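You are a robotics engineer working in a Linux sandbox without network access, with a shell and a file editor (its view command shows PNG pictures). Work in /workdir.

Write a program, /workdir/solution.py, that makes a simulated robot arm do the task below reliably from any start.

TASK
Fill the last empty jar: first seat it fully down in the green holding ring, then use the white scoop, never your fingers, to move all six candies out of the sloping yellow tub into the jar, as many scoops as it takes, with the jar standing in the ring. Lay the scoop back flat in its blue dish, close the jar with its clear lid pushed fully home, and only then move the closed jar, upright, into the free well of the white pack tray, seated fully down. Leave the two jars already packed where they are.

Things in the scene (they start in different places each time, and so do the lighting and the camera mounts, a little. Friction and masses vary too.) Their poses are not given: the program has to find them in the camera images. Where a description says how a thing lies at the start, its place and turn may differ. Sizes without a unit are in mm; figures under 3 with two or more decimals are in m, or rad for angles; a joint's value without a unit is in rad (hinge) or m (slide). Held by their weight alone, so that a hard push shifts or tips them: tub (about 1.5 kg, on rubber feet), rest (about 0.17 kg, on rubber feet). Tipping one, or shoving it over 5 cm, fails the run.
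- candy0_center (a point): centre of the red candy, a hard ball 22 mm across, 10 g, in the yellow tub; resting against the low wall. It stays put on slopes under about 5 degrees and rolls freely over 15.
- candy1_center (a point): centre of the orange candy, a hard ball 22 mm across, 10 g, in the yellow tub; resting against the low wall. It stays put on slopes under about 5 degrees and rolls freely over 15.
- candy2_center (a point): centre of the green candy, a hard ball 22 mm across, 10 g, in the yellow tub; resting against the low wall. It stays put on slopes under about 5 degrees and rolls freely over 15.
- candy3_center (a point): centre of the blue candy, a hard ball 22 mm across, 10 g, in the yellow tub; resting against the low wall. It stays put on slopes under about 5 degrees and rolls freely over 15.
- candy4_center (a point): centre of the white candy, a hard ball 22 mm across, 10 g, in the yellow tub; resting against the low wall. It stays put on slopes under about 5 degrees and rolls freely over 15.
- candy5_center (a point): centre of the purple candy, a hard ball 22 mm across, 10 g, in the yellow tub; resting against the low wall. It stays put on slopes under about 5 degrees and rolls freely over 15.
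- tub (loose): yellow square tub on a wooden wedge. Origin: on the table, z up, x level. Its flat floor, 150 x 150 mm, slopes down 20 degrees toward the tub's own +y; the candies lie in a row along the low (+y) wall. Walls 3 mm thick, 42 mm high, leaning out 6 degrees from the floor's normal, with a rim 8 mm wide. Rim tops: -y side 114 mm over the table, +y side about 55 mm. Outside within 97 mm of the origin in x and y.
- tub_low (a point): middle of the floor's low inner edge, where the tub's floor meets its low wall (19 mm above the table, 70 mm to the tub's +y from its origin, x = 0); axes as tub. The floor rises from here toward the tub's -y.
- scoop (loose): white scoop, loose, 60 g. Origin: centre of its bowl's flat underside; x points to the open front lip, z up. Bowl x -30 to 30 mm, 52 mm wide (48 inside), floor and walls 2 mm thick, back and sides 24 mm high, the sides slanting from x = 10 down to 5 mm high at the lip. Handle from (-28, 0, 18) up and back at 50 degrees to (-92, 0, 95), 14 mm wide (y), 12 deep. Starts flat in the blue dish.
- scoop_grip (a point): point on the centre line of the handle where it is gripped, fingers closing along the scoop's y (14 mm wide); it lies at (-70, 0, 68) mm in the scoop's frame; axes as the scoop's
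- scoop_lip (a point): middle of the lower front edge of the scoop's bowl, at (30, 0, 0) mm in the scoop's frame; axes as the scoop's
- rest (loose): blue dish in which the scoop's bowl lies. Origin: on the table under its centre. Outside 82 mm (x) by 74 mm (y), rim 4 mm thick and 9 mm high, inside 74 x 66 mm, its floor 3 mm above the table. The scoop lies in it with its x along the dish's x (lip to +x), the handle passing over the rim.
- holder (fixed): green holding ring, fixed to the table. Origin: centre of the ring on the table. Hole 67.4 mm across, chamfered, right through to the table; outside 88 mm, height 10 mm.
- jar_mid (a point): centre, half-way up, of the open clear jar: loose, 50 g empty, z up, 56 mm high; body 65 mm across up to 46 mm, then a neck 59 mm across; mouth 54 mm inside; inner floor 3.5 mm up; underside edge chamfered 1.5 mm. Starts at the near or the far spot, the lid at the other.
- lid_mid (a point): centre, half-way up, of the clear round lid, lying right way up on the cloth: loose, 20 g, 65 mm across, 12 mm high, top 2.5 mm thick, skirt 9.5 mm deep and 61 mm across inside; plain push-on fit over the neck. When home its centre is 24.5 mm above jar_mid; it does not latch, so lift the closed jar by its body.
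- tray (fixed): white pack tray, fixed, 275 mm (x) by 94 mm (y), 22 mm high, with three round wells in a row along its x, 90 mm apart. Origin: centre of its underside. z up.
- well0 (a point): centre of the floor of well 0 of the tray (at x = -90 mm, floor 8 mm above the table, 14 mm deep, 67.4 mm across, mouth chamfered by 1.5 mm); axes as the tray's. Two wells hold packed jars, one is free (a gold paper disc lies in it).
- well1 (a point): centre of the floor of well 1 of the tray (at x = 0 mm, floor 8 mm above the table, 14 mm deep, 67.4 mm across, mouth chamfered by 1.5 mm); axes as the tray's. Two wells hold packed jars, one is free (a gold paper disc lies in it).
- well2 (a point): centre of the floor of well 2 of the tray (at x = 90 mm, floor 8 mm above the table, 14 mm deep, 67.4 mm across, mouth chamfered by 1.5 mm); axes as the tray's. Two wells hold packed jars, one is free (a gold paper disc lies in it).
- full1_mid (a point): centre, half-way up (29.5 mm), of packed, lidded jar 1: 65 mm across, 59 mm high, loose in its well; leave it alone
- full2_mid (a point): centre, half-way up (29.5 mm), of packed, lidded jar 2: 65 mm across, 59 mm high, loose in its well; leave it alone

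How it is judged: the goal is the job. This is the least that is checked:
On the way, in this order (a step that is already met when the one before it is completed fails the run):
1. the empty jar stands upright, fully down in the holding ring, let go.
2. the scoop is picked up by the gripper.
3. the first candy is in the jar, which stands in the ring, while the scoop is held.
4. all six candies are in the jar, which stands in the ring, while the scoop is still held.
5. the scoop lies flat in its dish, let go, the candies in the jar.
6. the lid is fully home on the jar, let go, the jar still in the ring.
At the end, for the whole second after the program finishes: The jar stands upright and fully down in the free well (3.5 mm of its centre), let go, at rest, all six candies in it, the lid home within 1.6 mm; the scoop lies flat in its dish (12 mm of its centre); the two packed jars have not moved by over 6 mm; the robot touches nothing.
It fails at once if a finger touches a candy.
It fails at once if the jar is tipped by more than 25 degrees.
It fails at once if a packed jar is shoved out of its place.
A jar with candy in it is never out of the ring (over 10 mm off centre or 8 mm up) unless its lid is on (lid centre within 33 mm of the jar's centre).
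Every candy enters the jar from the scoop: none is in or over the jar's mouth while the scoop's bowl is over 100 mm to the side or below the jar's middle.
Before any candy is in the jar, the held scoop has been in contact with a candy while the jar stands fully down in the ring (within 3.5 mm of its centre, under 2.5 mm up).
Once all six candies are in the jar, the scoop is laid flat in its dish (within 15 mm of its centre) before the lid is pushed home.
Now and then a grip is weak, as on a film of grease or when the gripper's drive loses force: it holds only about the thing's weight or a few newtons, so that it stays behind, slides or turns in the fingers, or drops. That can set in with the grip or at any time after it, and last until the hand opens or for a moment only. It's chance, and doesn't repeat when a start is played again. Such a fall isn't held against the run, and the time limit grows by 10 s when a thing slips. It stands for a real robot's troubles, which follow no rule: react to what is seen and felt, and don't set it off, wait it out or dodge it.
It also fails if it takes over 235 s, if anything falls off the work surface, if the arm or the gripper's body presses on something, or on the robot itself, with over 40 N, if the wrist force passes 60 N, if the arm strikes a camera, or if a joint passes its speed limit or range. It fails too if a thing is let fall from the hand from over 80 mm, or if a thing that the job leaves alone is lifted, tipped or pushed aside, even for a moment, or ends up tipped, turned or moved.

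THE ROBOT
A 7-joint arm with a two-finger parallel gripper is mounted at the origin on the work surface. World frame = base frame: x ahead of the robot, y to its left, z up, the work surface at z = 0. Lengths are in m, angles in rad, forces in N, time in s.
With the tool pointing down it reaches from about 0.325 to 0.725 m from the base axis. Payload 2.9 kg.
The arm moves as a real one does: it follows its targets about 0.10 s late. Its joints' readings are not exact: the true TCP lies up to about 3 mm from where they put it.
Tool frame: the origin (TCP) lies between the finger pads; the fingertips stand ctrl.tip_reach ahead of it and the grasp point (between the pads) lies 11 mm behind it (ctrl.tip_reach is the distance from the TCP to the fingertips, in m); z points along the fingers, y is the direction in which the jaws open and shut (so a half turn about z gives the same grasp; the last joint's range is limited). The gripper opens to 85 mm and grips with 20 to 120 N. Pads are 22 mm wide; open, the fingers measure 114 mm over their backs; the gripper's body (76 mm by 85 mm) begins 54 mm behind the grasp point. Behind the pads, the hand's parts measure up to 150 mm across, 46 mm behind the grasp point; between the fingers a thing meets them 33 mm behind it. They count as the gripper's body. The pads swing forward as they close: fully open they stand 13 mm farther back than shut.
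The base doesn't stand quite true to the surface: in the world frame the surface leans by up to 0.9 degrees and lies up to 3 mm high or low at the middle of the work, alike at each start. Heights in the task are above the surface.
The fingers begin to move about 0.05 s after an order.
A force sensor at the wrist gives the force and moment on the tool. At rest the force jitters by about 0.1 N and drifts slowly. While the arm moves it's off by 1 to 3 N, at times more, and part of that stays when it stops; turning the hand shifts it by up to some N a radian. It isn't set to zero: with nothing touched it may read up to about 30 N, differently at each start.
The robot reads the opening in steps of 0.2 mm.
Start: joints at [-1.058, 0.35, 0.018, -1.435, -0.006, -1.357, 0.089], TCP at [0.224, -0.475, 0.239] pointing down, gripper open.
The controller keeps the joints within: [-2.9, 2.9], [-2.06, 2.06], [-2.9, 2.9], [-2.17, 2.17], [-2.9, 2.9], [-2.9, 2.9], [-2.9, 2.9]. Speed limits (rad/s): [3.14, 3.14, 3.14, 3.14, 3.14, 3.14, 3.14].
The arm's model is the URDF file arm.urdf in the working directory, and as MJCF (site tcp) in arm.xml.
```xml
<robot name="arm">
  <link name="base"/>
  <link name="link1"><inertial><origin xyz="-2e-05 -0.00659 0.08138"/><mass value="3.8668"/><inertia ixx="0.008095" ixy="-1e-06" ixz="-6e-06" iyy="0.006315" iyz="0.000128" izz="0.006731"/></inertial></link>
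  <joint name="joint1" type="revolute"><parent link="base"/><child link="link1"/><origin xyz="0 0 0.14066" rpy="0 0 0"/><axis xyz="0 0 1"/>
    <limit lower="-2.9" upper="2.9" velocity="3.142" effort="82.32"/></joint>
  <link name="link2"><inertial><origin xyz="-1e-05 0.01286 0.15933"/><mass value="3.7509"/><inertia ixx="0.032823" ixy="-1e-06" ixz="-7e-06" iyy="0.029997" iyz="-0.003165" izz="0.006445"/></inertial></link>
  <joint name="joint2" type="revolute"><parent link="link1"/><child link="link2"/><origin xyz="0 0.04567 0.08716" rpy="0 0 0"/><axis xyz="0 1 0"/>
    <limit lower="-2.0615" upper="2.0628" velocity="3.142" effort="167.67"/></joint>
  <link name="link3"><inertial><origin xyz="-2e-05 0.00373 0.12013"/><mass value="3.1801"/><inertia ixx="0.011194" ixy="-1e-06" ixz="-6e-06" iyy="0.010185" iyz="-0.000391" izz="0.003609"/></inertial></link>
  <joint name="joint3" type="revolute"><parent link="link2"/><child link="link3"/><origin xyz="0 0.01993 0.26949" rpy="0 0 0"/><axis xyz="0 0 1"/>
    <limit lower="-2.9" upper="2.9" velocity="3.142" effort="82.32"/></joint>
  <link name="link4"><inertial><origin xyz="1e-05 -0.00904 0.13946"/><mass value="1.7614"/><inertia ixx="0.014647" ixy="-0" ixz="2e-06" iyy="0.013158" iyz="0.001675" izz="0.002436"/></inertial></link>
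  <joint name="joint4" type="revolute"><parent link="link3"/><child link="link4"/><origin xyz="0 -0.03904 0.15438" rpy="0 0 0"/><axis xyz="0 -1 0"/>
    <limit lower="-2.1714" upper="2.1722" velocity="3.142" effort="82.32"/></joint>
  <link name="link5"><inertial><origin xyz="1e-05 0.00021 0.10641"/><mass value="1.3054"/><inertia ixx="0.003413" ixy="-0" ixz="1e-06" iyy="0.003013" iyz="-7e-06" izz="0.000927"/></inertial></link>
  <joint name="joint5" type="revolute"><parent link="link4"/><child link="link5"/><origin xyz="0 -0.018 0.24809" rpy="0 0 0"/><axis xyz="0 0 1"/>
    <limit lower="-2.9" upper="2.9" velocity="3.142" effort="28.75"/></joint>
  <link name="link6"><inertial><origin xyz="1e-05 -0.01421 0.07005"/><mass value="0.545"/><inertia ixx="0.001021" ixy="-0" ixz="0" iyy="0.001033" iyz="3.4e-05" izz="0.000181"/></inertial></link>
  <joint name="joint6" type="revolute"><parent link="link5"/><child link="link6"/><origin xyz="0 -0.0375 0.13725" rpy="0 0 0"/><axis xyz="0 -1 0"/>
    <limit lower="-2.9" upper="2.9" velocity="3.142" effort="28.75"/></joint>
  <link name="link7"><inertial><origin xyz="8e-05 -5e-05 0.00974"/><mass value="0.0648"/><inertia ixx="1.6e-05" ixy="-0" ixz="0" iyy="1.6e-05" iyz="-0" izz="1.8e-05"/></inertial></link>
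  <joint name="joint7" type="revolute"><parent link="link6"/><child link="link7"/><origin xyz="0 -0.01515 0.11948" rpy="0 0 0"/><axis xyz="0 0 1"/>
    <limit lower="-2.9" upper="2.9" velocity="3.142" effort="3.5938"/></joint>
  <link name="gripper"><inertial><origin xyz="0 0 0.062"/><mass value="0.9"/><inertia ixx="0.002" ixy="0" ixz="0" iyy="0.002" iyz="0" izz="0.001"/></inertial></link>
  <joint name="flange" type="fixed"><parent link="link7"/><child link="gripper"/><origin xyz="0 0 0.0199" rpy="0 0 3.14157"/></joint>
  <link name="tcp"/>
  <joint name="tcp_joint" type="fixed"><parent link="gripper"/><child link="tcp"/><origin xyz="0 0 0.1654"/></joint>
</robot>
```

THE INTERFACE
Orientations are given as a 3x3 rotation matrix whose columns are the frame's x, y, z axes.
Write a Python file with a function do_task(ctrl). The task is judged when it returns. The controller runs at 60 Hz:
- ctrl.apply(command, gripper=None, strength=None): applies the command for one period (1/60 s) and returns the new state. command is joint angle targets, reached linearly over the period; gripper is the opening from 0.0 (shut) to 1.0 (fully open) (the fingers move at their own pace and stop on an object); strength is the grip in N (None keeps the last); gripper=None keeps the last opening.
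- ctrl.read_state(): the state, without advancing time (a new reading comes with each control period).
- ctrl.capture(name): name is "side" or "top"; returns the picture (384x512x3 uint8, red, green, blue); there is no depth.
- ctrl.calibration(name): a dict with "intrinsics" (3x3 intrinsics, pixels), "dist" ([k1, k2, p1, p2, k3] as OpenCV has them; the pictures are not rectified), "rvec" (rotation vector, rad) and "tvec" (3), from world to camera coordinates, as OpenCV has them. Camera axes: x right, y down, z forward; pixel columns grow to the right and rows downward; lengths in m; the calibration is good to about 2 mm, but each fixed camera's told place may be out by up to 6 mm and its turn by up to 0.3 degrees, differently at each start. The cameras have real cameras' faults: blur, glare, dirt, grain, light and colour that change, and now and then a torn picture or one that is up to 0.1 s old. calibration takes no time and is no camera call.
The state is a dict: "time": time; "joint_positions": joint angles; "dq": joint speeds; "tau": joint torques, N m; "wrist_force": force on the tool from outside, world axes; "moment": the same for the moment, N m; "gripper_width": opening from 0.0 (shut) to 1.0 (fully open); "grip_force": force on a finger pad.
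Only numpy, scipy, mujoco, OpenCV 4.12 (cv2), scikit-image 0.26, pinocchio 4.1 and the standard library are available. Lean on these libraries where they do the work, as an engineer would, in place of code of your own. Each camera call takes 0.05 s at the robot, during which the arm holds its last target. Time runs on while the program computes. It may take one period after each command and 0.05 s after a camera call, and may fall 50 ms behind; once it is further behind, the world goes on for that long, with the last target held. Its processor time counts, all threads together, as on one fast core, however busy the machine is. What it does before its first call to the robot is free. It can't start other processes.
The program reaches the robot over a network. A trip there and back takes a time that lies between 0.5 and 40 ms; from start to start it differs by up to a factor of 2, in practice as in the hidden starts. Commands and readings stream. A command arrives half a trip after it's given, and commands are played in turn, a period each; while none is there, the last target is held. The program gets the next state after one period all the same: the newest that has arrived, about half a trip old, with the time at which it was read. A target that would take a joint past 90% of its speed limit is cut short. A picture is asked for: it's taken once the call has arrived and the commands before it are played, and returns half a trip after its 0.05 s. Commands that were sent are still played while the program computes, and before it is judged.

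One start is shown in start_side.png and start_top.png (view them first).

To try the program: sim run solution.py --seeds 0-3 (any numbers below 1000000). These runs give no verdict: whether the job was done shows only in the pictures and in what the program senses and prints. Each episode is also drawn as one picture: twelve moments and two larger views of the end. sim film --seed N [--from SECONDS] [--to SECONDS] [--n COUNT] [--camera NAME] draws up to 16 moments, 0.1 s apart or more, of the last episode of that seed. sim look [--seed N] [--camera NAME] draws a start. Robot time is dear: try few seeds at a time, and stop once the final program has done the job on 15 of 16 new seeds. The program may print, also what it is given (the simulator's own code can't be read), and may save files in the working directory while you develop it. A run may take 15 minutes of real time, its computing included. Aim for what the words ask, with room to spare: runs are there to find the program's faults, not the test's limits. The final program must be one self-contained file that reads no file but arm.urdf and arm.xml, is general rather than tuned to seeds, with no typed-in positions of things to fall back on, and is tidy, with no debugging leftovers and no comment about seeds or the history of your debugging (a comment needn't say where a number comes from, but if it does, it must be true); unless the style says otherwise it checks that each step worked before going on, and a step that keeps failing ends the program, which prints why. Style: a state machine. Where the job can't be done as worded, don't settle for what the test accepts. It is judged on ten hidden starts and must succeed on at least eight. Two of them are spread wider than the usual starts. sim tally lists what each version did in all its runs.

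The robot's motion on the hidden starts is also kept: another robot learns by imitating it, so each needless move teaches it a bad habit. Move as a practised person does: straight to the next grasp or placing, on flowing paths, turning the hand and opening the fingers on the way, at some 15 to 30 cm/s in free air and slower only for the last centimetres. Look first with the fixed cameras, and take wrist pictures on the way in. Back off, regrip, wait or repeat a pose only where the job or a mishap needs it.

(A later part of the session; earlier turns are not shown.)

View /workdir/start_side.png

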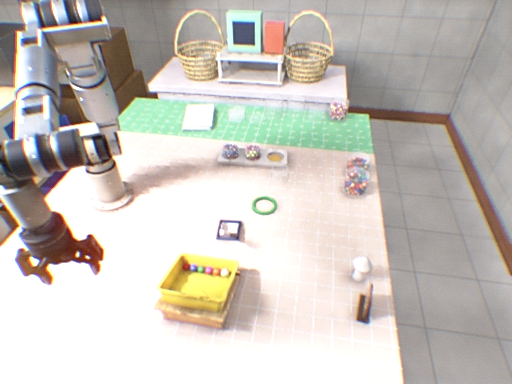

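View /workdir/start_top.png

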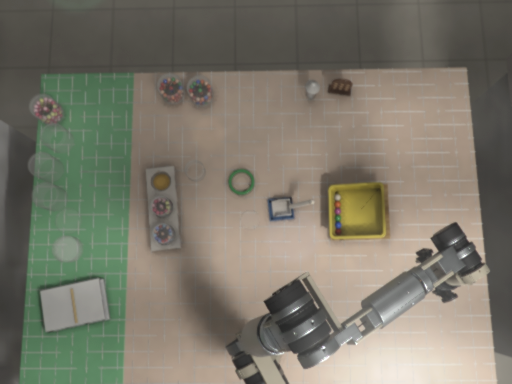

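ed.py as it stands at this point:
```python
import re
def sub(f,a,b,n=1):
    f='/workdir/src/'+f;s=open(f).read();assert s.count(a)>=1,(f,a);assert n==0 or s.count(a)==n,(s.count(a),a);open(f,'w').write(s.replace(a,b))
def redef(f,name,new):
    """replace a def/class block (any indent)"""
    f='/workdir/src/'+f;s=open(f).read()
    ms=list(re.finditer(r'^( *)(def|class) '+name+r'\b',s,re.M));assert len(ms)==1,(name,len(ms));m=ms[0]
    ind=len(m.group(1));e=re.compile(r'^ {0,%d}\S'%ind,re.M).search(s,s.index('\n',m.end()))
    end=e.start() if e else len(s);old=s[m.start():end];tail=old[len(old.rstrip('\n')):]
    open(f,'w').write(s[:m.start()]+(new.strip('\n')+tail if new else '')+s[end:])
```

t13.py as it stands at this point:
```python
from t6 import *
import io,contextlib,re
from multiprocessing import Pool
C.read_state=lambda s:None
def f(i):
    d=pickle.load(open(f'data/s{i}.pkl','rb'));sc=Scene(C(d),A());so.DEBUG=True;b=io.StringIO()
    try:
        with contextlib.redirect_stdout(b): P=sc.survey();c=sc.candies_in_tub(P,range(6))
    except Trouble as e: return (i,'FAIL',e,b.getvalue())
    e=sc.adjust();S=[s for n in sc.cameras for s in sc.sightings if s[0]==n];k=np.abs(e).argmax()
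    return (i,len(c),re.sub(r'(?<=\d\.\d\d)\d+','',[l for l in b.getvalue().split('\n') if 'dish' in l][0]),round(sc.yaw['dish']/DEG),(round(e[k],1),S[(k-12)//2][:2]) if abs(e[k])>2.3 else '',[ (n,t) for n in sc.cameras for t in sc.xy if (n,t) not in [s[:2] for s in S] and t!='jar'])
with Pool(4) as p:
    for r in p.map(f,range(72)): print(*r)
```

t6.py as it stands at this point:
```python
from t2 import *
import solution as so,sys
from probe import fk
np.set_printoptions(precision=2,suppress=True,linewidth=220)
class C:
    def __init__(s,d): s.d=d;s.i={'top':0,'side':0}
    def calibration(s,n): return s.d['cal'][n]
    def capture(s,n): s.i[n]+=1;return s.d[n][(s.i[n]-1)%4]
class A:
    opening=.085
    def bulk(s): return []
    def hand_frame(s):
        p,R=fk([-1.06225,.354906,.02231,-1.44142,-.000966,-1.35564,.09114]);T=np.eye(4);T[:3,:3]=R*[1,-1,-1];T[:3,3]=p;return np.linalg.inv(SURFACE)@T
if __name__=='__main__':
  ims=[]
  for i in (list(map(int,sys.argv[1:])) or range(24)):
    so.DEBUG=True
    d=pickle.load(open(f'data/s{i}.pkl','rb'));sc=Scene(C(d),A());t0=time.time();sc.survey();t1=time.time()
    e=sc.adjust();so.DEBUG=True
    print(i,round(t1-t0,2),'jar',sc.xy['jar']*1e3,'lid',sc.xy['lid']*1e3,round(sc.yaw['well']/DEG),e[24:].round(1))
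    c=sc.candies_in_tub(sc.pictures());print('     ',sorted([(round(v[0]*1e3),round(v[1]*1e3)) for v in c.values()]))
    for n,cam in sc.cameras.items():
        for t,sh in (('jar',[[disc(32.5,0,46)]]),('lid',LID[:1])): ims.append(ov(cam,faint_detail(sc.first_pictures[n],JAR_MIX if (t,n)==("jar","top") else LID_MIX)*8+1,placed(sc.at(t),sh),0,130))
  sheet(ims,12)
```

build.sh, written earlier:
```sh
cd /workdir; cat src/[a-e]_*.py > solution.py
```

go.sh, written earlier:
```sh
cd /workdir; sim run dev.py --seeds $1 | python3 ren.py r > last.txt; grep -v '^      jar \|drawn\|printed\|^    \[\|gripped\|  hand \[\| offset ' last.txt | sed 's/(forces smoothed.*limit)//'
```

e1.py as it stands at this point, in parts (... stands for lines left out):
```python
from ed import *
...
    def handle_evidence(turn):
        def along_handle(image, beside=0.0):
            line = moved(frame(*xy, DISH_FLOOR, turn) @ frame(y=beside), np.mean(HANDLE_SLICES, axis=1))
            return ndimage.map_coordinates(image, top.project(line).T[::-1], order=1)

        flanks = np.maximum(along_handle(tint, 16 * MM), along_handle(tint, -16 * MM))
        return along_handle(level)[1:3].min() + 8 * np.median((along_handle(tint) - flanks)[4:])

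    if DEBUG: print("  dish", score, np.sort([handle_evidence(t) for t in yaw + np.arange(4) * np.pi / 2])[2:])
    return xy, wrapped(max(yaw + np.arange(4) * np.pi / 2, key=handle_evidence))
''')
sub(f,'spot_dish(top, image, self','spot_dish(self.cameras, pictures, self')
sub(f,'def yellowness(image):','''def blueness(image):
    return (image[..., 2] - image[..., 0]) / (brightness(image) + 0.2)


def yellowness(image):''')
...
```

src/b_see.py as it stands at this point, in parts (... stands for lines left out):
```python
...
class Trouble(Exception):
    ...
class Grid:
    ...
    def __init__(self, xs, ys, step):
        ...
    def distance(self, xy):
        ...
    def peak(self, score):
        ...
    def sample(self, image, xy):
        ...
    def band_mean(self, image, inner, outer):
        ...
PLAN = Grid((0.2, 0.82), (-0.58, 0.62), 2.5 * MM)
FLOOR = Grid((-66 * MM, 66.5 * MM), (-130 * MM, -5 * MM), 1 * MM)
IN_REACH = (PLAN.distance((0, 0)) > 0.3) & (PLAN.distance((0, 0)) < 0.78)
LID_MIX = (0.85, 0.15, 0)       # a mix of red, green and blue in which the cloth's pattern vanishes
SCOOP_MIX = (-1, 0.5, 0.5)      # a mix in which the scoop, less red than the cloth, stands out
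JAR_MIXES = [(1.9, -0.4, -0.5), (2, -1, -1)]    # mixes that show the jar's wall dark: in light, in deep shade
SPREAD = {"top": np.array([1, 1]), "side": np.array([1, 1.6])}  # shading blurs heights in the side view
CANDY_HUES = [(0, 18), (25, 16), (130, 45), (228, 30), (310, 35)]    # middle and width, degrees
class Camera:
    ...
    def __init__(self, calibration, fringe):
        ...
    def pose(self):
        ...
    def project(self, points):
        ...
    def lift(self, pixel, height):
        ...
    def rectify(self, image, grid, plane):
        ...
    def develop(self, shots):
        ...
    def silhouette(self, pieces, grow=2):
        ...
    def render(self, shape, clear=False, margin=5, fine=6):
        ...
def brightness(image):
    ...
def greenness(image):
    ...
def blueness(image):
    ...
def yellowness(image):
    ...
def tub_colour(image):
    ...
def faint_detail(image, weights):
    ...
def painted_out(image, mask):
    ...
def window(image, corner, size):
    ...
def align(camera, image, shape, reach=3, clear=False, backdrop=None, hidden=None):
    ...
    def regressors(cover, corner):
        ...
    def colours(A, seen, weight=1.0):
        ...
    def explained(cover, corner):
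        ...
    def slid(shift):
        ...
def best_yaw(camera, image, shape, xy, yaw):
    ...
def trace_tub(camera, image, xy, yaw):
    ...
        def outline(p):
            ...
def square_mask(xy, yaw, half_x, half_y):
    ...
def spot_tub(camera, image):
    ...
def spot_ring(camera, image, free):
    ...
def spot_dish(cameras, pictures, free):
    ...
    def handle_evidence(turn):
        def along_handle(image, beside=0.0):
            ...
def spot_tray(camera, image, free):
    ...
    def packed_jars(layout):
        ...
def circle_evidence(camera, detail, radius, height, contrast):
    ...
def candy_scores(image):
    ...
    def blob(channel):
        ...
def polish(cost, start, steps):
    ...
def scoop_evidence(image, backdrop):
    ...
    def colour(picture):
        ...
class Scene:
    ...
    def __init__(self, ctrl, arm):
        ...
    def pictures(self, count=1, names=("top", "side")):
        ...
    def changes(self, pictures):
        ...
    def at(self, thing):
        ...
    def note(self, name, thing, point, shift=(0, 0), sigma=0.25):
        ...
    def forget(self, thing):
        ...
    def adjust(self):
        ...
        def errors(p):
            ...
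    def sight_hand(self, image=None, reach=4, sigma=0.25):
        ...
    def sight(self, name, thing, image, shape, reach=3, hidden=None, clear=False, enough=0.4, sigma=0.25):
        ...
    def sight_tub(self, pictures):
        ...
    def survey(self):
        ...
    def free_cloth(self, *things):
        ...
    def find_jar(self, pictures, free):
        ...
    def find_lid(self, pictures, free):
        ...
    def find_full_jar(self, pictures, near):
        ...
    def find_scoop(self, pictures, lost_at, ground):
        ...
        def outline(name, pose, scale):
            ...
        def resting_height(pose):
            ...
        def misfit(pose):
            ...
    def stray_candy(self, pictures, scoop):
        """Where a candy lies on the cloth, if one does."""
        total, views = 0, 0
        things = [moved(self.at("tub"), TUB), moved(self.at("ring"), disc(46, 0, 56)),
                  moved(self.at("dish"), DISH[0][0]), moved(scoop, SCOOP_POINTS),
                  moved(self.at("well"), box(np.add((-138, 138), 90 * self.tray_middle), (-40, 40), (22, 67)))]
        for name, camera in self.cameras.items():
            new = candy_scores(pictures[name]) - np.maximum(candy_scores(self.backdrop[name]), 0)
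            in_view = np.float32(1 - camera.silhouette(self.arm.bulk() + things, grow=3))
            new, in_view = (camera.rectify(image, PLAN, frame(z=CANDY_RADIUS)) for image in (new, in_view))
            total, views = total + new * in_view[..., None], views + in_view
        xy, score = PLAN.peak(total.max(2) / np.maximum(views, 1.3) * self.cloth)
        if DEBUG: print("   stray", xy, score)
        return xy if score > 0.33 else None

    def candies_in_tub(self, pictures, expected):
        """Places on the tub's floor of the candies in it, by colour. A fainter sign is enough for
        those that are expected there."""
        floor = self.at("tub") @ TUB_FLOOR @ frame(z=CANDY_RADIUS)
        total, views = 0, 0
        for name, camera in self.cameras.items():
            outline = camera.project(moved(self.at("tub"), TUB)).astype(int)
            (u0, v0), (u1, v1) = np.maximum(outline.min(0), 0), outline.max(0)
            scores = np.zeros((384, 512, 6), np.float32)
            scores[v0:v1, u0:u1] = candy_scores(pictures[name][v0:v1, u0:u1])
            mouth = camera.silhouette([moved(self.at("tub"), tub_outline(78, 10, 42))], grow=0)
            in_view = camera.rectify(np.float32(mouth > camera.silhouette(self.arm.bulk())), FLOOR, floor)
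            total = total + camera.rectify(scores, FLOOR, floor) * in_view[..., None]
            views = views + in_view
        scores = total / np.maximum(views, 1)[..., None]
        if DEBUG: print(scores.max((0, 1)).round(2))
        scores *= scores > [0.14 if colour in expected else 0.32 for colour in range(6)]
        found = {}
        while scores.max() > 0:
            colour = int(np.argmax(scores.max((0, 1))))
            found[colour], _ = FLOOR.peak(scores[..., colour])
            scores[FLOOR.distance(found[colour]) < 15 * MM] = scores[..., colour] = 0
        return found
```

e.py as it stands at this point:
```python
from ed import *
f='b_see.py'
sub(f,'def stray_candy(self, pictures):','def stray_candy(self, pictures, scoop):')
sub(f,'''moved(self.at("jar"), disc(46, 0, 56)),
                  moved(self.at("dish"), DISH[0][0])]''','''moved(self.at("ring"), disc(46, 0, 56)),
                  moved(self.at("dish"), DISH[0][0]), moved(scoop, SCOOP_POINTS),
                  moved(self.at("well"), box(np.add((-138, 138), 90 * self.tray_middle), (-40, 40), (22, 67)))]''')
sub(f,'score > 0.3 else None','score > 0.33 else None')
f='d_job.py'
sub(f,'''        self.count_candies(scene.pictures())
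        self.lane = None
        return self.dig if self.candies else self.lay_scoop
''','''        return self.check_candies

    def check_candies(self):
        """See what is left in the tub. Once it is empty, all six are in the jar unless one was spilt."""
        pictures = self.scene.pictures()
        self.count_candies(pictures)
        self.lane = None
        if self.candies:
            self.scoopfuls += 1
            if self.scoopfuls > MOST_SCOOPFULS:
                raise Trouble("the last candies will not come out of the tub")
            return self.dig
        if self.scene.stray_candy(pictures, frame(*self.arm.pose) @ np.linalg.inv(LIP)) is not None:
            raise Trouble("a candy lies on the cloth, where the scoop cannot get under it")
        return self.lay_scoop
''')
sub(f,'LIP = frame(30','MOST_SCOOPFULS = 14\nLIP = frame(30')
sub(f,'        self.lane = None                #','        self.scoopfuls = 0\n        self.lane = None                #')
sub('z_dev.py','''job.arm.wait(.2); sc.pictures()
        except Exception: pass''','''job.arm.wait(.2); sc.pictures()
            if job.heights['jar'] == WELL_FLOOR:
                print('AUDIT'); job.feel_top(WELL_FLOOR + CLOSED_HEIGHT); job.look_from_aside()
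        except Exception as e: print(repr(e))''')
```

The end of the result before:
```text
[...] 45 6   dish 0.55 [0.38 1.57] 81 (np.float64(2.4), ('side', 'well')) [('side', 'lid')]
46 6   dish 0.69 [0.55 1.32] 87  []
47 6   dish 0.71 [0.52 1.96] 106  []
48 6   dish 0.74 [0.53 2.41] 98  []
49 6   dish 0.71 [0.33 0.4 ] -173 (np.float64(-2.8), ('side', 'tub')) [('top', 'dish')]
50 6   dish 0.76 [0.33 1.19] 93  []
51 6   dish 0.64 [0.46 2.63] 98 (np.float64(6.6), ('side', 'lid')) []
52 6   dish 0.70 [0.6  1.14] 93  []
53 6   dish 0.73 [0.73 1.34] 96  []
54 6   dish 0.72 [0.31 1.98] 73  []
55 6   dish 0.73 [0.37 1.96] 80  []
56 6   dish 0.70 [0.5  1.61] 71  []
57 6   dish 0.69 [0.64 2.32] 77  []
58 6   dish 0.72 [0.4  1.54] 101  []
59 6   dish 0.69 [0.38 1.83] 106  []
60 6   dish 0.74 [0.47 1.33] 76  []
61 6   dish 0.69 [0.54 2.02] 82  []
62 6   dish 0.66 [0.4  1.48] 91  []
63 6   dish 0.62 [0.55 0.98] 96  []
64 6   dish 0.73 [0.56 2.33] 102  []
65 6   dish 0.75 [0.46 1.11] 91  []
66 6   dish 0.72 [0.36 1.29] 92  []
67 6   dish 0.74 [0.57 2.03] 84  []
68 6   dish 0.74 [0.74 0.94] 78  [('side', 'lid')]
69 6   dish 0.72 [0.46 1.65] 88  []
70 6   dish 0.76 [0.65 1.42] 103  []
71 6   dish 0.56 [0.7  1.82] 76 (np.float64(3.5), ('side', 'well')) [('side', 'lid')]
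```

```bash
cd /workdir && export OMP_NUM_THREADS=1 OPENBLAS_NUM_THREADS=1 && cat > e1.py <<'E'
from ed import *
f='b_see.py'
sub(f,'''    if DEBUG: print("  dish", score, np.sort([handle_evidence(t) for t in yaw + np.arange(4) * np.pi / 2])[2:])
    return xy, wrapped(max(yaw + np.arange(4) * np.pi / 2, key=handle_evidence))''','''    turns = [yaw + (quarter + slight) * DEG for quarter in range(0, 360, 90) for slight in range(-9, 10, 3)]
    if DEBUG: print("  dish", score, np.sort(np.reshape([handle_evidence(t) for t in turns], (4, -1)).max(1))[2:], wrapped(max(turns, key=handle_evidence)) / DEG)
    return xy, wrapped(max(turns, key=handle_evidence))''')
E
python3 e1.py && sh build.sh; python3 t13.py
```

```text
0 6   dish 0.70 [0.98 2.08] 90.0 89  []
1 6   dish 0.65 [0.73 2.07] 93.00 90  []
2 6   dish 0.76 [0.67 2.56] 82.5 85  []
3 6   dish 0.64 [0.7  1.85] 82.5 83  []
4 6   dish 0.69 [0.63 1.69] 86.99 86  []
5 6   dish 0.58 [0.57 2.04] 75.00 75 (np.float64(-3.2), ('side', 'dish')) [('side', 'lid')]
6 6   dish 0.75 [0.85 1.84] 86.99 86  []
7 6   dish 0.65 [0.79 1.97] 97.49 98  []
8 6   dish 0.67 [0.51 1.69] 84.00 87  []
9 6   dish 0.56 [0.82 1.76] 68.99 69  []
10 6   dish 0.69 [0.71 1.93] 76.50 78  []
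11 6   dish 0.59 [0.54 1.65] 85.49 86  []
12 6   dish 0.68 [0.91 1.28] 75.00 73  []
13 6   dish 0.70 [0.66 2.35] 86.99 87  []
14 6   dish 0.69 [0.63 1.64] 104.99 102  []
15 6   dish 0.72 [0.79 1.62] 82.5 80  []
16 6   dish 0.70 [0.79 1.53] 75.00 76  []
17 6   dish 0.56 [0.77 2.07] 93.00 93  []
18 6   dish 0.68 [0.58 1.52] 79.49 79  [('side', 'lid')]
19 6   dish 0.74 [0.87 1.48] 90.0 89  []
20 6   dish 0.76 [0.88 1.85] 94.50 97  []
21 6   dish 0.70 [0.79 2.12] 85.49 85  []
22 6   dish 0.70 [0.5  1.99] 100.5 100  []
23 6   dish 0.56 [0.84 1.4 ] 90.0 87  []
24 6   dish 0.70 [0.67 2.43] 79.49 81  []
25 6   dish 0.70 [0.77 1.62] 78.00 75  [('side', 'lid')]
26 6   dish 0.69 [0.96 1.97] 93.00 92  [('side', 'lid')]
27 6   dish 0.62 [0.84 1.39] 103.50 99  []
28 6   dish 0.67 [0.61 1.33] 90.0 89  []
29 6   dish 0.69 [0.94 2.12] 93.00 91  []
30 6   dish 0.79 [0.54 1.48] 75.00 73  []
31 6   dish 0.71 [0.69 1.69] 94.50 96  []
32 6   dish 0.71 [0.71 1.82] 93.00 93  []
33 6   dish 0.73 [0.68 2.51] 93.00 93  []
34 6   dish 0.69 [0.94 1.56] 82.5 80  []
35 6   dish 0.73 [0.49 1.78] 68.99 71  []
36 6   dish 0.70 [0.52 1.6 ] 70.49 72  []
37 6   dish 0.64 [0.65 2.3 ] 79.49 79  []
38 6   dish 0.62 [0.64 1.55] 72.0 73  []
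39 6   dish 0.41 [0.79 1.49] 72.0 73  []
40 6   dish 0.66 [0.82 2.07] 82.5 79  []
41 6   dish 0.67 [0.79 1.93] 78.00 75  []
42 6   dish 0.70 [0.94 1.67] 86.99 86  [('side', 'lid')]
43 6   dish 0.72 [0.54 2.1 ] 86.99 88  []
44 6   dish 0.70 [0.83 2.26] 75.00 77  []
45 6   dish 0.55 [0.44 1.7 ] 79.49 80 (np.float64(2.3), ('side', 'well')) [('side', 'lid')]
46 6   dish 0.69 [0.55 1.69] 85.49 88  []
47 6   dish 0.71 [0.72 2.1 ] 108.0 106  []
48 6   dish 0.74 [0.61 2.41] 97.49 98  []
49 6   dish 0.71 [0.41 2.29] 99.0 98 (np.float64(-3.2), ('side', 'tub')) []
50 6   dish 0.76 [0.57 1.51] 94.50 93  []
51 6   dish 0.64 [0.81 2.63] 97.49 98 (np.float64(6.6), ('side', 'lid')) []
52 6   dish 0.70 [0.6  1.25] 93.00 93  []
53 6   dish 0.73 [0.76 1.41] 94.50 96  []
54 6   dish 0.72 [0.76 1.98] 75.00 73  []
55 6   dish 0.73 [0.64 2.14] 79.49 80  []
56 6   dish 0.70 [0.6  2.03] 68.99 71  []
57 6   dish 0.69 [0.64 2.36] 78.00 77  []
58 6   dish 0.72 [0.68 1.73] 100.5 101  []
59 6   dish 0.69 [0.59 2.04] 108.0 106  []
60 6   dish 0.74 [0.58 1.42] 78.00 75  []
61 6   dish 0.69 [0.66 2.02] 82.5 82  []
62 6   dish 0.66 [0.46 1.48] 90.0 91  []
63 6   dish 0.62 [0.63 2.07] 96.00 96  []
64 6   dish 0.73 [0.73 2.33] 104.99 102  []
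65 6   dish 0.75 [0.46 1.55] 93.00 91  []
66 6   dish 0.72 [0.77 1.78] 94.50 92  []
67 6   dish 0.74 [0.57 2.21] 85.49 84  []
68 6   dish 0.74 [0.74 1.48] 81.0 78  [('side', 'lid')]
69 6   dish 0.72 [0.51 1.65] 90.0 88  []
70 6   dish 0.76 [0.73 1.42] 104.99 103  []
71 6   dish 0.56 [1.02 1.82] 75.00 76 (np.float64(3.5), ('side', 'well')) [('side', 'lid')]
```

```bash
cd /workdir && cat faults.json; sh build.sh; sim run --help | head -20; sh go.sh 40,47,49,71
```

```text
{}
usage: sim run [-h] [--seeds SEEDS] [--film] program

positional arguments:
  program

options:
  -h, --help     show this help message and exit
  --seeds SEEDS
  --film
seed 40: ran (38.42 s, 1.7 s of it while the program computed)
  peaks : {'wrist_N': 15.3, 'joint_speed': 0.7}
      0.0 s  survey
      dish 0.6674876 [0.83 2.05] 79.49999999999999
      lid [0.4  0.15] 1.3067287 0.62651557
      0.6 s  take_jar
      5.3 s  seat_jar
       left 0.61 xy [ 0.19 -0.34] side [-6.1  -3.88] [-0.29  0.54 14.46  0.08  0.15 -0.01]
      9.9 s  take_scoop
       grasp [-72.   0.  64. 180.   0.   0.] True -39
     12.1 s  dig
       lane 46 stop -5.6 floor -1.6 [ 1.6  -1.82  5.46 -0.57 -0.4   0.11]
     16.3 s  pour
     20.3 s  check_candies
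       candies {3: [-36.0, -8.0], 5: [-13.0, -9.0], 0: [-57.0, -8.0], 2: [9.0, -8.0]}
     20.5 s  dig
       lane -46 stop -4.1 floor 0.3 [ 0.83 -1.68  0.22 -0.54 -0.2   0.03]
     23.8 s  pour
     27.6 s  check_candies
       candies {5: [-5.0, -8.0], 2: [17.0, -9.0]}
     27.7 s  dig
       lane 8 stop -4.1 floor 0.3 [ 0.8  -2.17  1.19 -0.6  -0.22  0.01]
     31.1 s  pour
     35.0 s  check_candies
       candies {}
       stray [0.36 0.04] 0.34373298
             a candy lies on the cloth, where the scoop cannot get under it
     35.2 s  check_candies
       candies {}
       stray [0.36 0.03] 0.3430576
             a candy lies on the cloth, where the scoop cannot get under it
     35.5 s  check_candies
       candies {}
       stray [0.36 0.03] 0.34426168
             a candy lies on the cloth, where the scoop cannot get under it
     35.8 s  check_candies
       candies {}
       stray [0.36 0.03] 0.34197235
             a candy lies on the cloth, where the scoop cannot get under it
     36.0 s  check_candies
       candies {}
       stray [0.36 0.04] 0.34376204
             a candy lies on the cloth, where the scoop cannot get under it
     36.3 s  check_candies
       candies {}
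       stray [0.36 0.04] 0.34460872
    Stopped: check_candies keeps failing: a candy lies on the cloth, where the scoop cannot get under it.
seed 47: ran (41.53 s, 1.74 s of it while the program computed)
  peaks : {'wrist_N': 10.61, 'joint_speed': 0.44}
      0.0 s  survey
      dish 0.71571994 [0.71 2.03] 108.0
      lid [0.54 0.21] 1.3417606 0.7021956
      0.6 s  take_jar
      5.1 s  seat_jar
       left 0.63 xy [-0.73 -0.03] side [ 24.8  -10.24] [-1.25  0.76  9.68  0.05  0.02 -0.01]
      9.3 s  take_scoop
       grasp [-72.   0.  64. 180.   0.   0.] True -40
     11.7 s  dig
       lane 45 stop 0.8 floor -2.1 [-0.7  -1.73  0.95 -0.41  0.26  0.05]
     16.6 s  pour
     21.0 s  check_candies
       candies {5: [-19.0, -8.0], 3: [-39.0, -9.0], 2: [5.0, -9.0], 4: [-59.0, -9.0]}
     21.1 s  dig
       lane -4 stop 1.0 floor 0.0 [-1.14 -1.61  1.18 -0.42  0.29  0.05]
     25.3 s  pour
     29.6 s  check_candies
       candies {3: [-43.0, -9.0], 4: [-63.0, -9.0]}
     29.8 s  dig
       lane -46 stop 1.1 floor -0.0 [-1.   -1.69  1.44 -0.47  0.34  0.04]
     33.9 s  pour
     38.1 s  check_candies
       candies {}
       stray [0.51 0.21] 0.33555767
             a candy lies on the cloth, where the scoop cannot get under it
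     38.3 s  check_candies
       candies {}
       stray [0.51 0.21] 0.33559534
             a candy lies on the cloth, where the scoop cannot get under it
     38.6 s  check_candies
       candies {}
       stray [0.51 0.21] 0.33227584
             a candy lies on the cloth, where the scoop cannot get under it
     38.8 s  check_candies
       candies {}
       stray [0.51 0.22] 0.33785683
             a candy lies on the cloth, where the scoop cannot get under it
     39.1 s  check_candies
       candies {}
       stray [0.51 0.22] 0.33748317
             a candy lies on the cloth, where the scoop cannot get under it
     39.4 s  check_candies
       candies {}
       stray [0.51 0.22] 0.34058118
    Stopped: check_candies keeps failing: a candy lies on the cloth, where the scoop cannot get under it.
seed 49: ran (65.32 s, 1.21 s of it while the program computed)
  peaks : {'wrist_N': 11.53, 'joint_speed': 0.47}
      0.0 s  survey
      dish 0.7151681 [0.43 2.33] 99.0
      lid [0.46 0.2 ] 1.3335533 0.768289
      0.5 s  take_jar
      5.4 s  seat_jar
       left 0.67 xy [ 0.4  -0.03] side [-9.33 -6.83] [-0.99  0.41  8.87  0.01  0.28 -0.  ]
      8.6 s  take_scoop
       grasp [-72.  -0.  64. 180.   0.   0.] True -40
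     11.2 s  dig
       lane -46 stop 2.4 floor -0.7 [-0.18 -2.37  4.26 -0.59  0.21  0.05]
     15.6 s  pour
     19.8 s  check_candies
       candies {1: [-13.0, -6.0], 5: [10.0, -6.0], 2: [31.0, -6.0], 0: [54.0, -6.0]}
     19.9 s  dig
       lane 45 stop 4.8 floor 1.0 [-0.55 -2.36  4.37 -0.65  0.09  0.07]
     24.3 s  pour
     28.5 s  check_candies
       candies {1: [-21.0, -6.0], 5: [1.0, -6.0]}
     28.6 s  dig
       lane -12 stop 4.8 floor 0.0 [-0.41 -2.22  4.18 -0.65  0.11  0.06]
     33.0 s  pour
     37.2 s  check_candies
       candies {}
       stray [0.59 0.21] 0.31277904
     37.3 s  lay_scoop
       laid [ 0.88 -0.09 -0.62]
     41.0 s  take_lid
     44.1 s  close_jar
       left 9.36 xy [ 0.21 -1.52] side [15.07 22.24] [-0.1  -0.8   5.08 -0.03 -0.06 -0.  ]
       left 9.91 xy [1.31 0.08] side [-36.84   1.34] [ 0.85  0.49  8.39  0.12  0.14 -0.02]
       left 0.82 xy [-0.19 -0.63] side [11.86 -2.16] [-0.73  0.37  8.92  0.06  0.03  0.01]
     50.6 s  take_full_jar
     51.8 s  pack_jar
       left 12.1 xy [-0.55  0.28] side [25.7  17.62] [-7.03 -2.82  8.75 -0.43  1.24 -0.  ]
       left 0.46 xy [-2.73 -1.06] side [12.52  5.03] [-1.26 -0.22  8.96 -0.    0.15 -0.02]
    Done: the jar is filled, closed and packed.
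    AUDIT
       top -0.1503447662193763
seed 71: ran (57.53 s, 1.16 s of it while the program computed)
  peaks : {'wrist_N': 14.05, 'joint_speed': 0.56}
      0.0 s  survey
      dish 0.5766776 [0.85 1.69] 75.00000000000001
      lid [0.44 0.24] 0.8875732 0.6179602
      0.5 s  take_jar
      5.0 s  seat_jar
       left 0.8 xy [ 0.25 -0.11] side [17.5   5.79] [-2.59  0.86 13.9   0.26  0.3   0.02]
      8.0 s  take_scoop
       grasp [-72.   0.  64. 180.   0.   0.] True -40
     10.6 s  dig
       lane 46 stop -1.6 floor -0.9 [ 0.18 -1.95  0.08 -0.45 -0.08  0.02]
     15.0 s  pour
     18.9 s  check_candies
       candies {1: [-58.0, -7.0], 5: [-13.0, -7.0], 3: [-34.0, -7.0], 4: [10.0, -7.0]}
     19.1 s  dig
       lane -46 stop -0.6 floor 0.6 [-0.18 -2.09  0.19 -0.59 -0.05 -0.02]
     22.5 s  pour
     26.2 s  check_candies
       candies {5: [-7.0, -8.0], 4: [14.0, -7.0]}
     26.3 s  dig
       lane 6 stop -1.0 floor 0.1 [ 0.49 -2.09 -0.14 -0.51 -0.07 -0.04]
     29.8 s  pour
     33.6 s  check_candies
       candies {}
       stray [0.38 0.11] 0.25088835
     33.7 s  lay_scoop
       laid [ 0.02 -0.49  0.31]
     36.9 s  take_lid
     39.4 s  close_jar
       left 0.84 xy [ 0.17 -0.81] side [6.27 8.12] [-0.43  0.73 10.28  0.23  0.02  0.01]
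     43.5 s  take_full_jar
     44.7 s  pack_jar
       left 0.46 xy [0.99 0.34] side [-10.78  28.46] [-0.73 -3.89  9.62 -0.53  0.24 -0.01]
    Done: the jar is filled, closed and packed.
    AUDIT
       top -0.17340165594401102
4 run
```

```bash
cd /workdir && export OMP_NUM_THREADS=1 OPENBLAS_NUM_THREADS=1 && ls data | tr '\n' ' '; cat > t15.py <<'E'
from t6 import *
ims=[]
for i,p in ((40,(.36,.035)),(47,(.51,.21))):
    d=pickle.load(open(f'data/r{i}.pkl','rb'))
    for n,st,im in d['shots'][-2:]:
        c=Camera(d['cal'][n],0);im=cv2.resize(im[...,::-1],None,fx=1.8,fy=1.8)
        u=(c.project([*p,.011])[0]*1.8).astype(int);cv2.circle(im,tuple(u),16,(0,0,255));ims.append(im)
sheet(ims,2)
E
python3 t15.py
```

```text
d10.pkl d12.pkl d13.pkl d15.pkl d16.pkl d9.pkl p0.pkl r0.pkl r1.pkl r10.pkl r11.pkl r12.pkl r13.pkl r14.pkl r15.pkl r16.pkl r2.pkl r3.pkl r4.pkl r40.pkl r47.pkl r49.pkl r5.pkl r6.pkl r7.pkl r71.pkl r8.pkl r9.pkl s0.pkl s1.pkl s10.pkl s11.pkl s12.pkl s13.pkl s14.pkl s15.pkl s16.pkl s17.pkl s18.pkl s19.pkl s2.pkl s20.pkl s21.pkl s22.pkl s23.pkl s24.pkl s25.pkl s26.pkl s27.pkl s28.pkl s29.pkl s3.pkl s30.pkl s31.pkl s32.pkl s33.pkl s34.pkl s35.pkl s36.pkl s37.pkl s38.pkl s39.pkl s4.pkl s40.pkl s41.pkl s42.pkl s43.pkl s44.pkl s45.pkl s46.pkl s47.pkl s48.pkl s49.pkl s5.pkl s50.pkl s51.pkl s52.pkl s53.pkl s54.pkl s55.pkl s56.pkl s57.pkl s58.pkl s59.pkl s6.pkl s60.pkl s61.pkl s62.pkl s63.pkl s64.pkl s65.pkl s66.pkl s67.pkl s68.pkl s69.pkl s7.pkl s70.pkl s71.pkl s8.pkl s9.pkl
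```

View /workdir/pics/b.png

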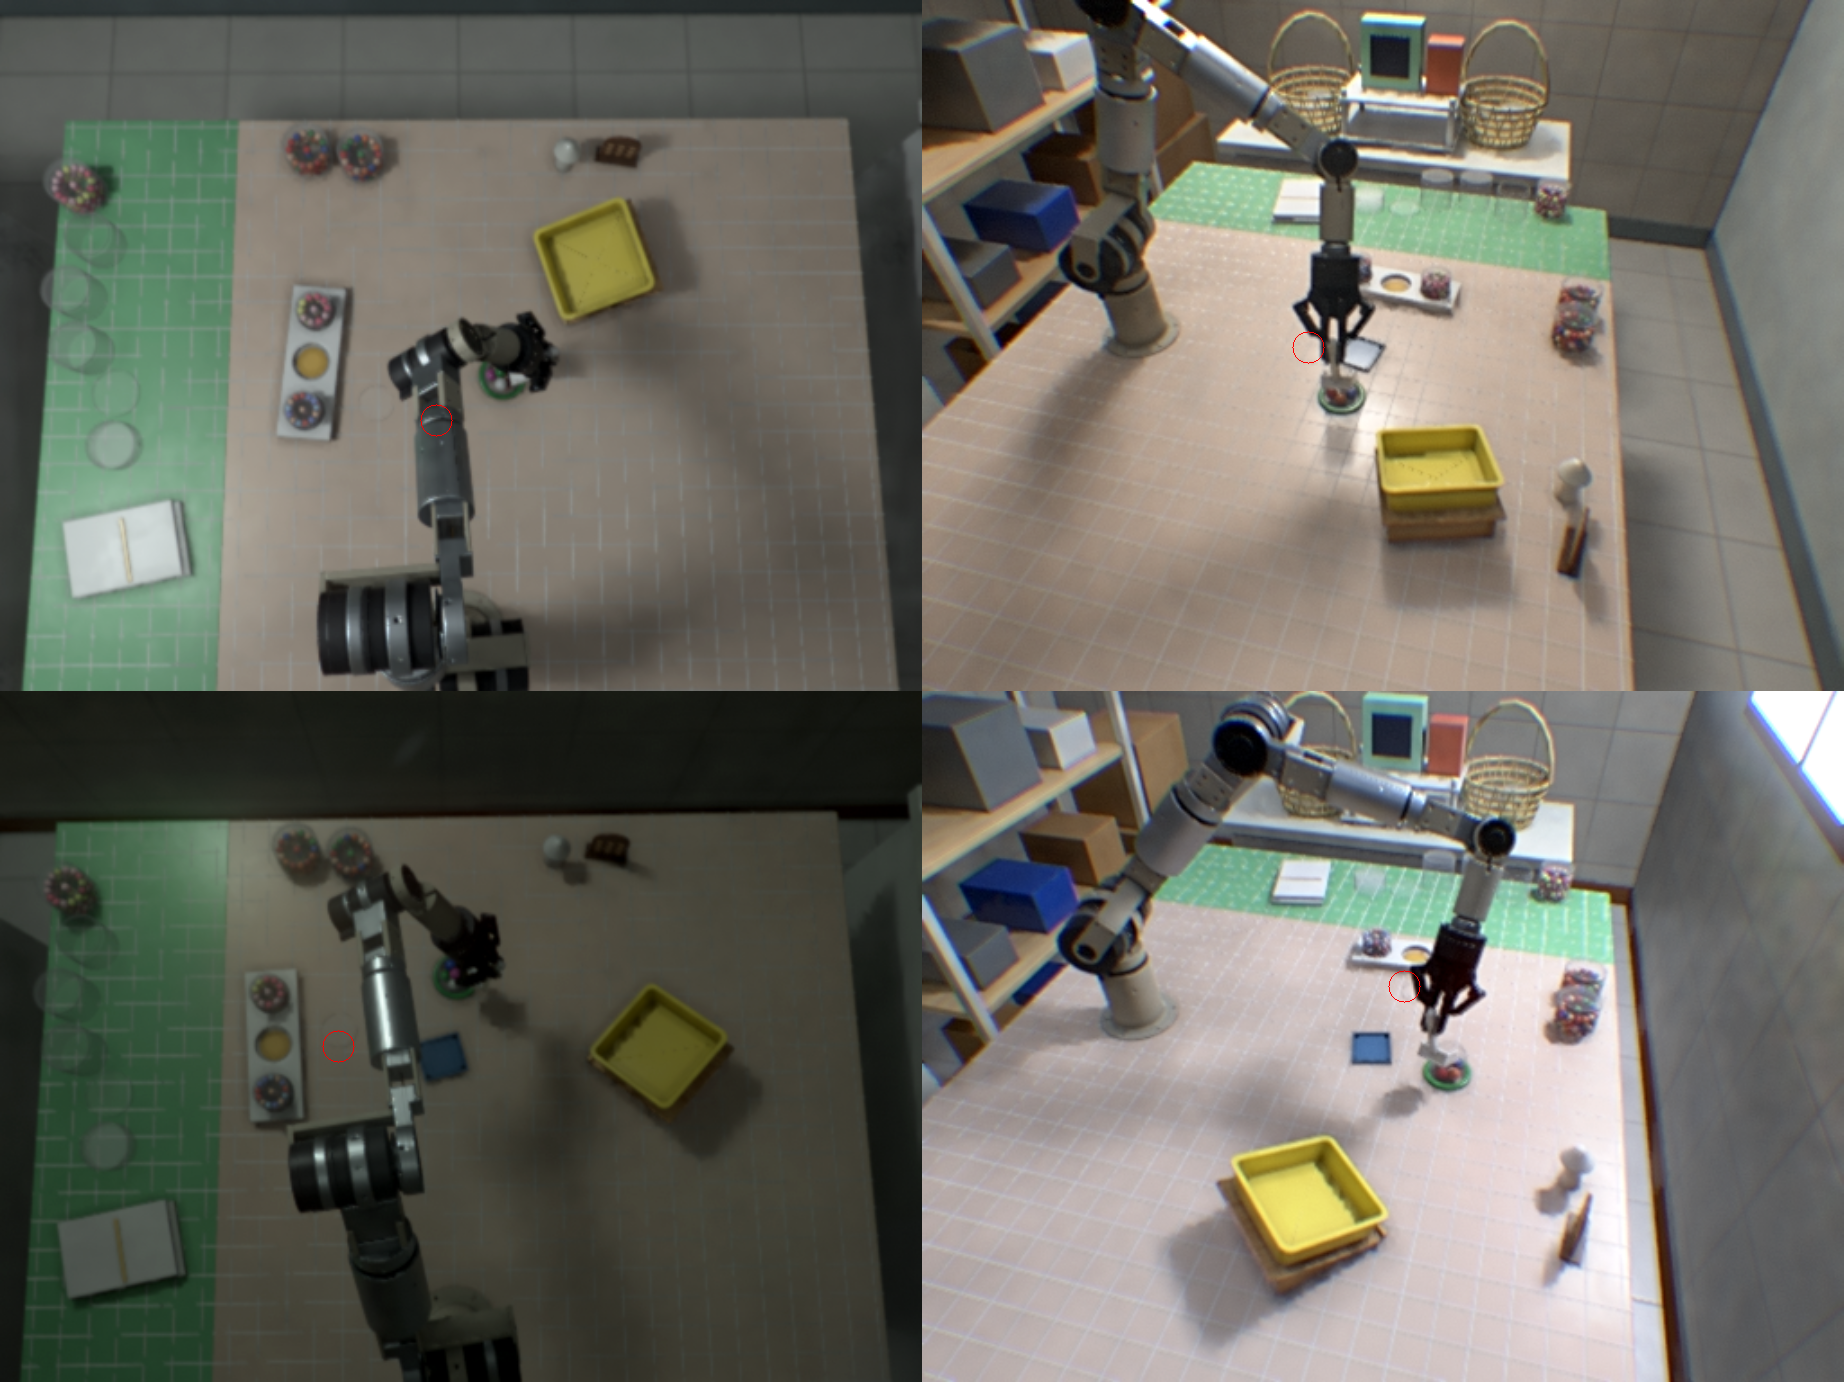

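```bash
cd /workdir && export OMP_NUM_THREADS=1 OPENBLAS_NUM_THREADS=1 && cat t10.py; cat > e1.py <<'E'
from ed import *
f='b_see.py'
sub(f,'''            new = candy_scores(pictures[name]) - np.maximum(candy_scores(self.backdrop[name]), 0)
            in_view = np.float32(1 - camera.silhouette(self.arm.bulk() + things, grow=3))
''','''            new = candy_scores(pictures[name]) - np.maximum(candy_scores(self.backdrop[name]), 0)
            new[..., -1] *= changes[name][..., 2] > 1.2     # cloth beside a dark thing is no white candy
            in_view = np.float32(1 - camera.silhouette(self.arm.bulk() + things, grow=3))
''')
sub(f,'''        total, views = 0, 0
        things = [''','''        total, views, changes = 0, 0, self.changes(pictures)
        things = [''')
E
python3 e1.py && sh build.sh; cat > t16.py <<'E'
from t6 import *
import glob
class K:
    def __init__(s,d): s.d=d;s.i=0;s.st=d['shots'][0][1]
    def calibration(s,n): return s.d['cal'][n]
    def read_state(s): return s.st
    def capture(s,n):
        m,s.st,im=s.d['shots'][s.i];s.i+=1;assert m==n;return im
def f(p):
    import io,contextlib
    d=pickle.load(open(p,'rb'));k=K(d);a=Arm(k);sc=Scene(k,a);so.DEBUG=False
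    try: sc.survey()
    except Exception as e: return p+repr(e)
    for n in sc.cameras: sc.cameras[n].tweak=d['scene']['tweak'][n]
    S=d['shots'];b=io.StringIO();so.DEBUG=True
    for i in range(8,len(S)-1):
        if S[i][0]=='top' and (S[i][1]['gripper_width']<.2 or '/d' in p):
            k.i=i;P=sc.pictures()
            with contextlib.redirect_stdout(b): sc.stray_candy(P,a.hand_frame()@np.linalg.inv(SCOOP_GRASP))
    import re
    return p+re.sub(r'(?<=\d\.\d\d)\d+|stray|\n','',b.getvalue())
from multiprocessing import Pool
with Pool(4) as p: print('\n'.join(p.map(f,sorted(glob.glob('data/[rd]*.pkl')))))
E
python3 t16.py
```

```text
from t2 import *
import solution as so,sys
np.set_printoptions(precision=1,suppress=True,linewidth=200)
class Rep:
    tip_reach=.008
    def __init__(s,D): s.D=D;s.i=0;s.st=D['shots'][0][1]
    def calibration(s,n): return s.D['cal'][n]
    def read_state(s): return s.st
    def capture(s,n):
        m,s.st,im=s.D['shots'][s.i];assert m==n;s.i+=1;return im
def load(f):
    D=pickle.load(open(f,'rb'));c=Rep(D);j=Job(c);so.DEBUG=False;j.survey();so.DEBUG=True
    for n in ('top','side'): j.scene.cameras[n].tweak=D['scene']['tweak'][n]
    j.scene.xy=D['scene']['xy'];return D,c,j
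if __name__=='__main__':
  ims=[]
  for n in (9,10,12,13,16,15):
    D,c,j=load(f'data/d{n}.pkl');c.i=len(D['shots'])-8;P=j.scene.pictures(3)
    i=max([i for i,l in enumerate(D['log']) if l[0]['grip_force']>90] or [0]);lost=frame(*D['log'][i][1])@np.linalg.inv(LIP) if i else j.scene.at('dish')
    t0=time.time();T=j.scene.find_scoop(P,lost,j.relief('scoop','candies',hollow=True));print(n,time.time()-t0,pose_of(T)[:3]*1e3,j.scene.xy['dish']*1e3)
    for name,cam in j.scene.cameras.items():
        sh=placed(T,SCOOP[:3]);ims+=[ov(cam,P[name],sh,0,240,170),ov(cam,scoop_evidence(P[name],j.scene.backdrop[name])+1,sh,0,240,127)]
  sheet(ims,8)
data/d10.pkl    [ 0.65 -0.34] 0.07    [ 0.49 -0.2 ] 0.07    [0.41 0.18] 0.09    [ 0.49 -0.2 ] 0.06
data/d12.pkl    [0.25 0.36] 0.16    [ 0.5  -0.05] 0.09    [0.25 0.35] 0.16    [ 0.5  -0.05] 0.09
data/d13.pkl    [ 0.53 -0.16] 0.46    [ 0.53 -0.16] 0.47    [ 0.53 -0.16] 0.46    [ 0.53 -0.16] 0.46
data/d15.pkl    [0.23 0.57] 0.08    [0.23 0.56] 0.08    [0.23 0.56] 0.08    [0.23 0.56] 0.09
data/d16.pkl    [0.49 0.34] 0.15    [0.48 0.33] 0.11    [0.29 0.41] 0.05    [0.49 0.33] 0.06
data/d9.pkl    [ 0.52 -0.21] 0.32    [ 0.52 -0.21] 0.23    [ 0.46 -0.24] 0.08    [ 0.52 -0.21] 0.20
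data/r0.pkl    [0.55 0.19] 0.33    [0.55 0.19] 0.33    [0.55 0.19] 0.33
data/r1.pkl    [ 0.45 -0.36] 0.09    [ 0.45 -0.36] 0.09    [ 0.45 -0.36] 0.09
data/r10.pkl    [ 0.49 -0.2 ] 0.08    [0.67 0.01] 0.32    [0.67 0.01] 0.31
data/r11.pkl    [0.31 0.1 ] 0.20    [ 0.53 -0.39] 0.26    [0.44 0.22] 0.21
data/r12.pkl    [ 0.42 -0.04] 0.27    [ 0.42 -0.04] 0.25    [ 0.56 -0.36] 0.06
data/r13.pkl
data/r14.pkl    [0.69 0.19] 0.28    [ 0.62 -0.09] 0.13    [0.69 0.19] 0.28
data/r15.pkl
data/r16.pkl
data/r2.pkl
data/r3.pkl    [ 0.52 -0.13] 0.11    [ 0.52 -0.13] 0.08    [ 0.52 -0.14] 0.09    [0.4  0.25] 0.07
data/r4.pkl    [ 0.74 -0.12] 0.17    [ 0.68 -0.23] 0.17    [ 0.72 -0.08] 0.18
data/r40.pkl    [ 0.61 -0.34] 0.05    [ 0.62 -0.34] 0.05    [ 0.3  -0.58] 0.04    [ 0.6  -0.32] 0.06    [ 0.62 -0.34] 0.05    [ 0.61 -0.34] 0.05    [ 0.66 -0.3 ] 0.06    [ 0.62 -0.34] 0.06    [ 0.62 -0.34] 0.08
data/r47.pkl    [0.36 0.29] 0.23    [0.36 0.29] 0.23    [0.36 0.29] 0.22    [0.36 0.29] 0.23    [0.52 0.21] 0.25    [0.52 0.21] 0.32    [0.52 0.21] 0.32    [0.36 0.29] 0.24    [0.36 0.29] 0.25
data/r49.pkl    [ 0.54 -0.2 ] 0.19    [ 0.54 -0.2 ] 0.19    [ 0.54 -0.2 ] 0.19    [ 0.5  -0.37] 0.17    [ 0.5  -0.37] 0.17    [ 0.5  -0.37] 0.16
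data/r5.pkl
data/r6.pkl
data/r7.pkl    [ 0.5  -0.11] 0.08    [ 0.5  -0.11] 0.08    [ 0.5  -0.11] 0.08    [ 0.5  -0.11] 0.08    [ 0.31 -0.54] 0.03
data/r71.pkl    [ 0.6 -0.1] 0.21    [0.49 0.21] 0.19    [ 0.6 -0.1] 0.22    [ 0.28 -0.54] 0.04    [ 0.28 -0.54] 0.04    [ 0.28 -0.54] 0.04
data/r8.pkl    [0.31 0.3 ] 0.25    [0.31 0.3 ] 0.25    [ 0.39 -0.31] 0.14    [0.32 0.3 ] 0.23
data/r9.pkl
```

```bash
cd /workdir && export OMP_NUM_THREADS=1 OPENBLAS_NUM_THREADS=1 && cat > e1.py <<'E'
from ed import *
f='b_see.py'
redef(f,'stray_candy','''    def stray_candy(self, pictures, scoop):
        """Whether a candy is to be seen on the cloth."""
        total, views, changes = 0, 0, self.changes(pictures)
        tray = box(np.add((-138, 138), 90 * self.tray_middle), (-47, 47), (0, 67))
        things = [moved(self.at("tub"), TUB), moved(self.at("tub"), box((-90, 90), (-90, 90), (0, 20))),
                  moved(self.at("ring"), disc(46, 0, 56)), moved(self.at("lid"), disc(35, 0, 12)),
                  moved(self.at("dish"), DISH[0][0]), moved(self.at("well"), tray), moved(scoop, SCOOP_POINTS)]
        for name, camera in self.cameras.items():
            new = candy_scores(pictures[name]) - np.maximum(candy_scores(self.backdrop[name]), 0)
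            new[..., :-1] *= np.ptp(np.log(changes[name]), axis=2, keepdims=True) > 0.3     # no mere shadow
            new[..., -1] *= scoop_evidence(pictures[name], self.backdrop[name]) > 0         # no mere light
            in_view = np.float32(1 - camera.silhouette(self.arm.bulk() + things, grow=3))
            new, in_view = (camera.rectify(image, PLAN, frame(z=CANDY_RADIUS)) for image in (new, in_view))
            total, views = total + new * in_view[..., None], views + in_view
        score = total.max(2) / np.maximum(views, 1.3) * self.cloth
        if DEBUG: print("   stray", *PLAN.peak(score), total.reshape(-1, 6)[score.argmax()].argmax())
        return score.max() > 0.36
''')
sub('d_job.py','np.linalg.inv(LIP)) is not None:','np.linalg.inv(LIP)):')
E
python3 e1.py && sh build.sh; python3 t16.py
```

```text
data/d10.pkl    [0.22 0.52] 0.09 5    [0.22 0.52] 0.09 5    [0.22 0.52] 0.08 5    [0.22 0.52] 0.09 5
data/d12.pkl    [0.23 0.4 ] 0.08 5    [0.23 0.4 ] 0.09 5    [0.22 0.4 ] 0.08 5    [0.22 0.51] 0.08 5
data/d13.pkl    [ 0.54 -0.08] 0.30 5    [ 0.54 -0.08] 0.31 5    [ 0.54 -0.08] 0.30 5    [ 0.54 -0.08] 0.30 5
data/d15.pkl    [0.22 0.55] 0.18 5    [0.22 0.55] 0.20 5    [0.22 0.55] 0.20 5    [0.22 0.55] 0.20 5
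data/d16.pkl    [0.3 0.4] 0.11 5    [0.29 0.4 ] 0.10 5    [0.3 0.4] 0.11 5    [0.3 0.4] 0.10 5
data/d9.pkl    [ 0.52 -0.21] 0.32 5    [ 0.52 -0.21] 0.30 5    [ 0.52 -0.21] 0.30 5    [ 0.52 -0.21] 0.30 5
data/r0.pkl    [0.37 0.  ] 0.01 5    [0.37 0.01] 0.01 5    [0.37 0.  ] 0.01 5
data/r1.pkl    [ 0.45 -0.36] 0.05 5    [0.74 0.04] 0.25 5    [ 0.45 -0.36] 0.05 5
data/r10.pkl    [0.22 0.55] 0.00 5    [ 0.45 -0.47] 0.02 5    [ 0.46 -0.47] 0.03 5
data/r11.pkl    [0.45 0.05] 0.30 5    [0.45 0.05] 0.30 5    [0.36 0.04] 0.29 5
data/r12.pkl    [0.31 0.59] 0.03 5    [0.25 0.17] 0.04 5    [0.25 0.17] 0.04 5
data/r13.pkl
data/r14.pkl    [0.7  0.28] 0.20 5    [0.6  0.08] 0.29 5    [0.7  0.28] 0.20 5
data/r15.pkl
data/r16.pkl
data/r2.pkl
data/r3.pkl    [0.21 0.61] 0.00 5    [0.21 0.6 ] 0.00 5    [0.2  0.62] 0.00 5    [0.2  0.61] 0.00 5
data/r4.pkl    [0.45 0.25] 0.17 5    [0.62 0.39] 0.14 5    [0.7 0.1] 0.22 5
data/r40.pkl    [ 0.52 -0.17] 0.09 5    [ 0.52 -0.15] 0.07 5    [ 0.52 -0.18] 0.10 5    [ 0.51 -0.15] 0.06 5    [ 0.51 -0.15] 0.06 5    [ 0.52 -0.17] 0.11 5    [ 0.51 -0.15] 0.07 5    [ 0.52 -0.17] 0.08 5    [ 0.52 -0.18] 0.10 5
data/r47.pkl    [0.37 0.25] 0.25 5    [0.37 0.24] 0.22 5    [0.37 0.24] 0.23 5    [0.37 0.25] 0.24 5    [0.37 0.25] 0.24 5    [0.36 0.29] 0.24 5    [0.36 0.29] 0.24 5    [0.36 0.29] 0.24 5    [0.36 0.29] 0.25 5
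data/r49.pkl    [0.28 0.31] 0.14 5    [0.28 0.31] 0.15 5    [0.28 0.31] 0.12 5    [ 0.58 -0.17] 0.08 5    [ 0.58 -0.17] 0.08 5    [ 0.58 -0.17] 0.08 5
data/r5.pkl
data/r6.pkl
data/r7.pkl    [ 0.3  -0.25] 0.02 5    [0.31 0.59] 0.00 5    [0.69 0.09] 0.01 5    [ 0.3  -0.25] 0.01 5    [ 0.59 -0.12] 0.03 5
data/r71.pkl    [0.22 0.55] 0.01 5    [ 0.44 -0.1 ] 0.06 5    [ 0.62 -0.05] 0.10 5    [0.44 0.03] 0.07 5    [0.44 0.03] 0.07 5    [0.44 0.03] 0.07 5
data/r8.pkl    [0.31 0.29] 0.16 5    [0.3  0.29] 0.03 5    [0.3  0.29] 0.08 5    [0.31 0.29] 0.14 5
data/r9.pkl
```

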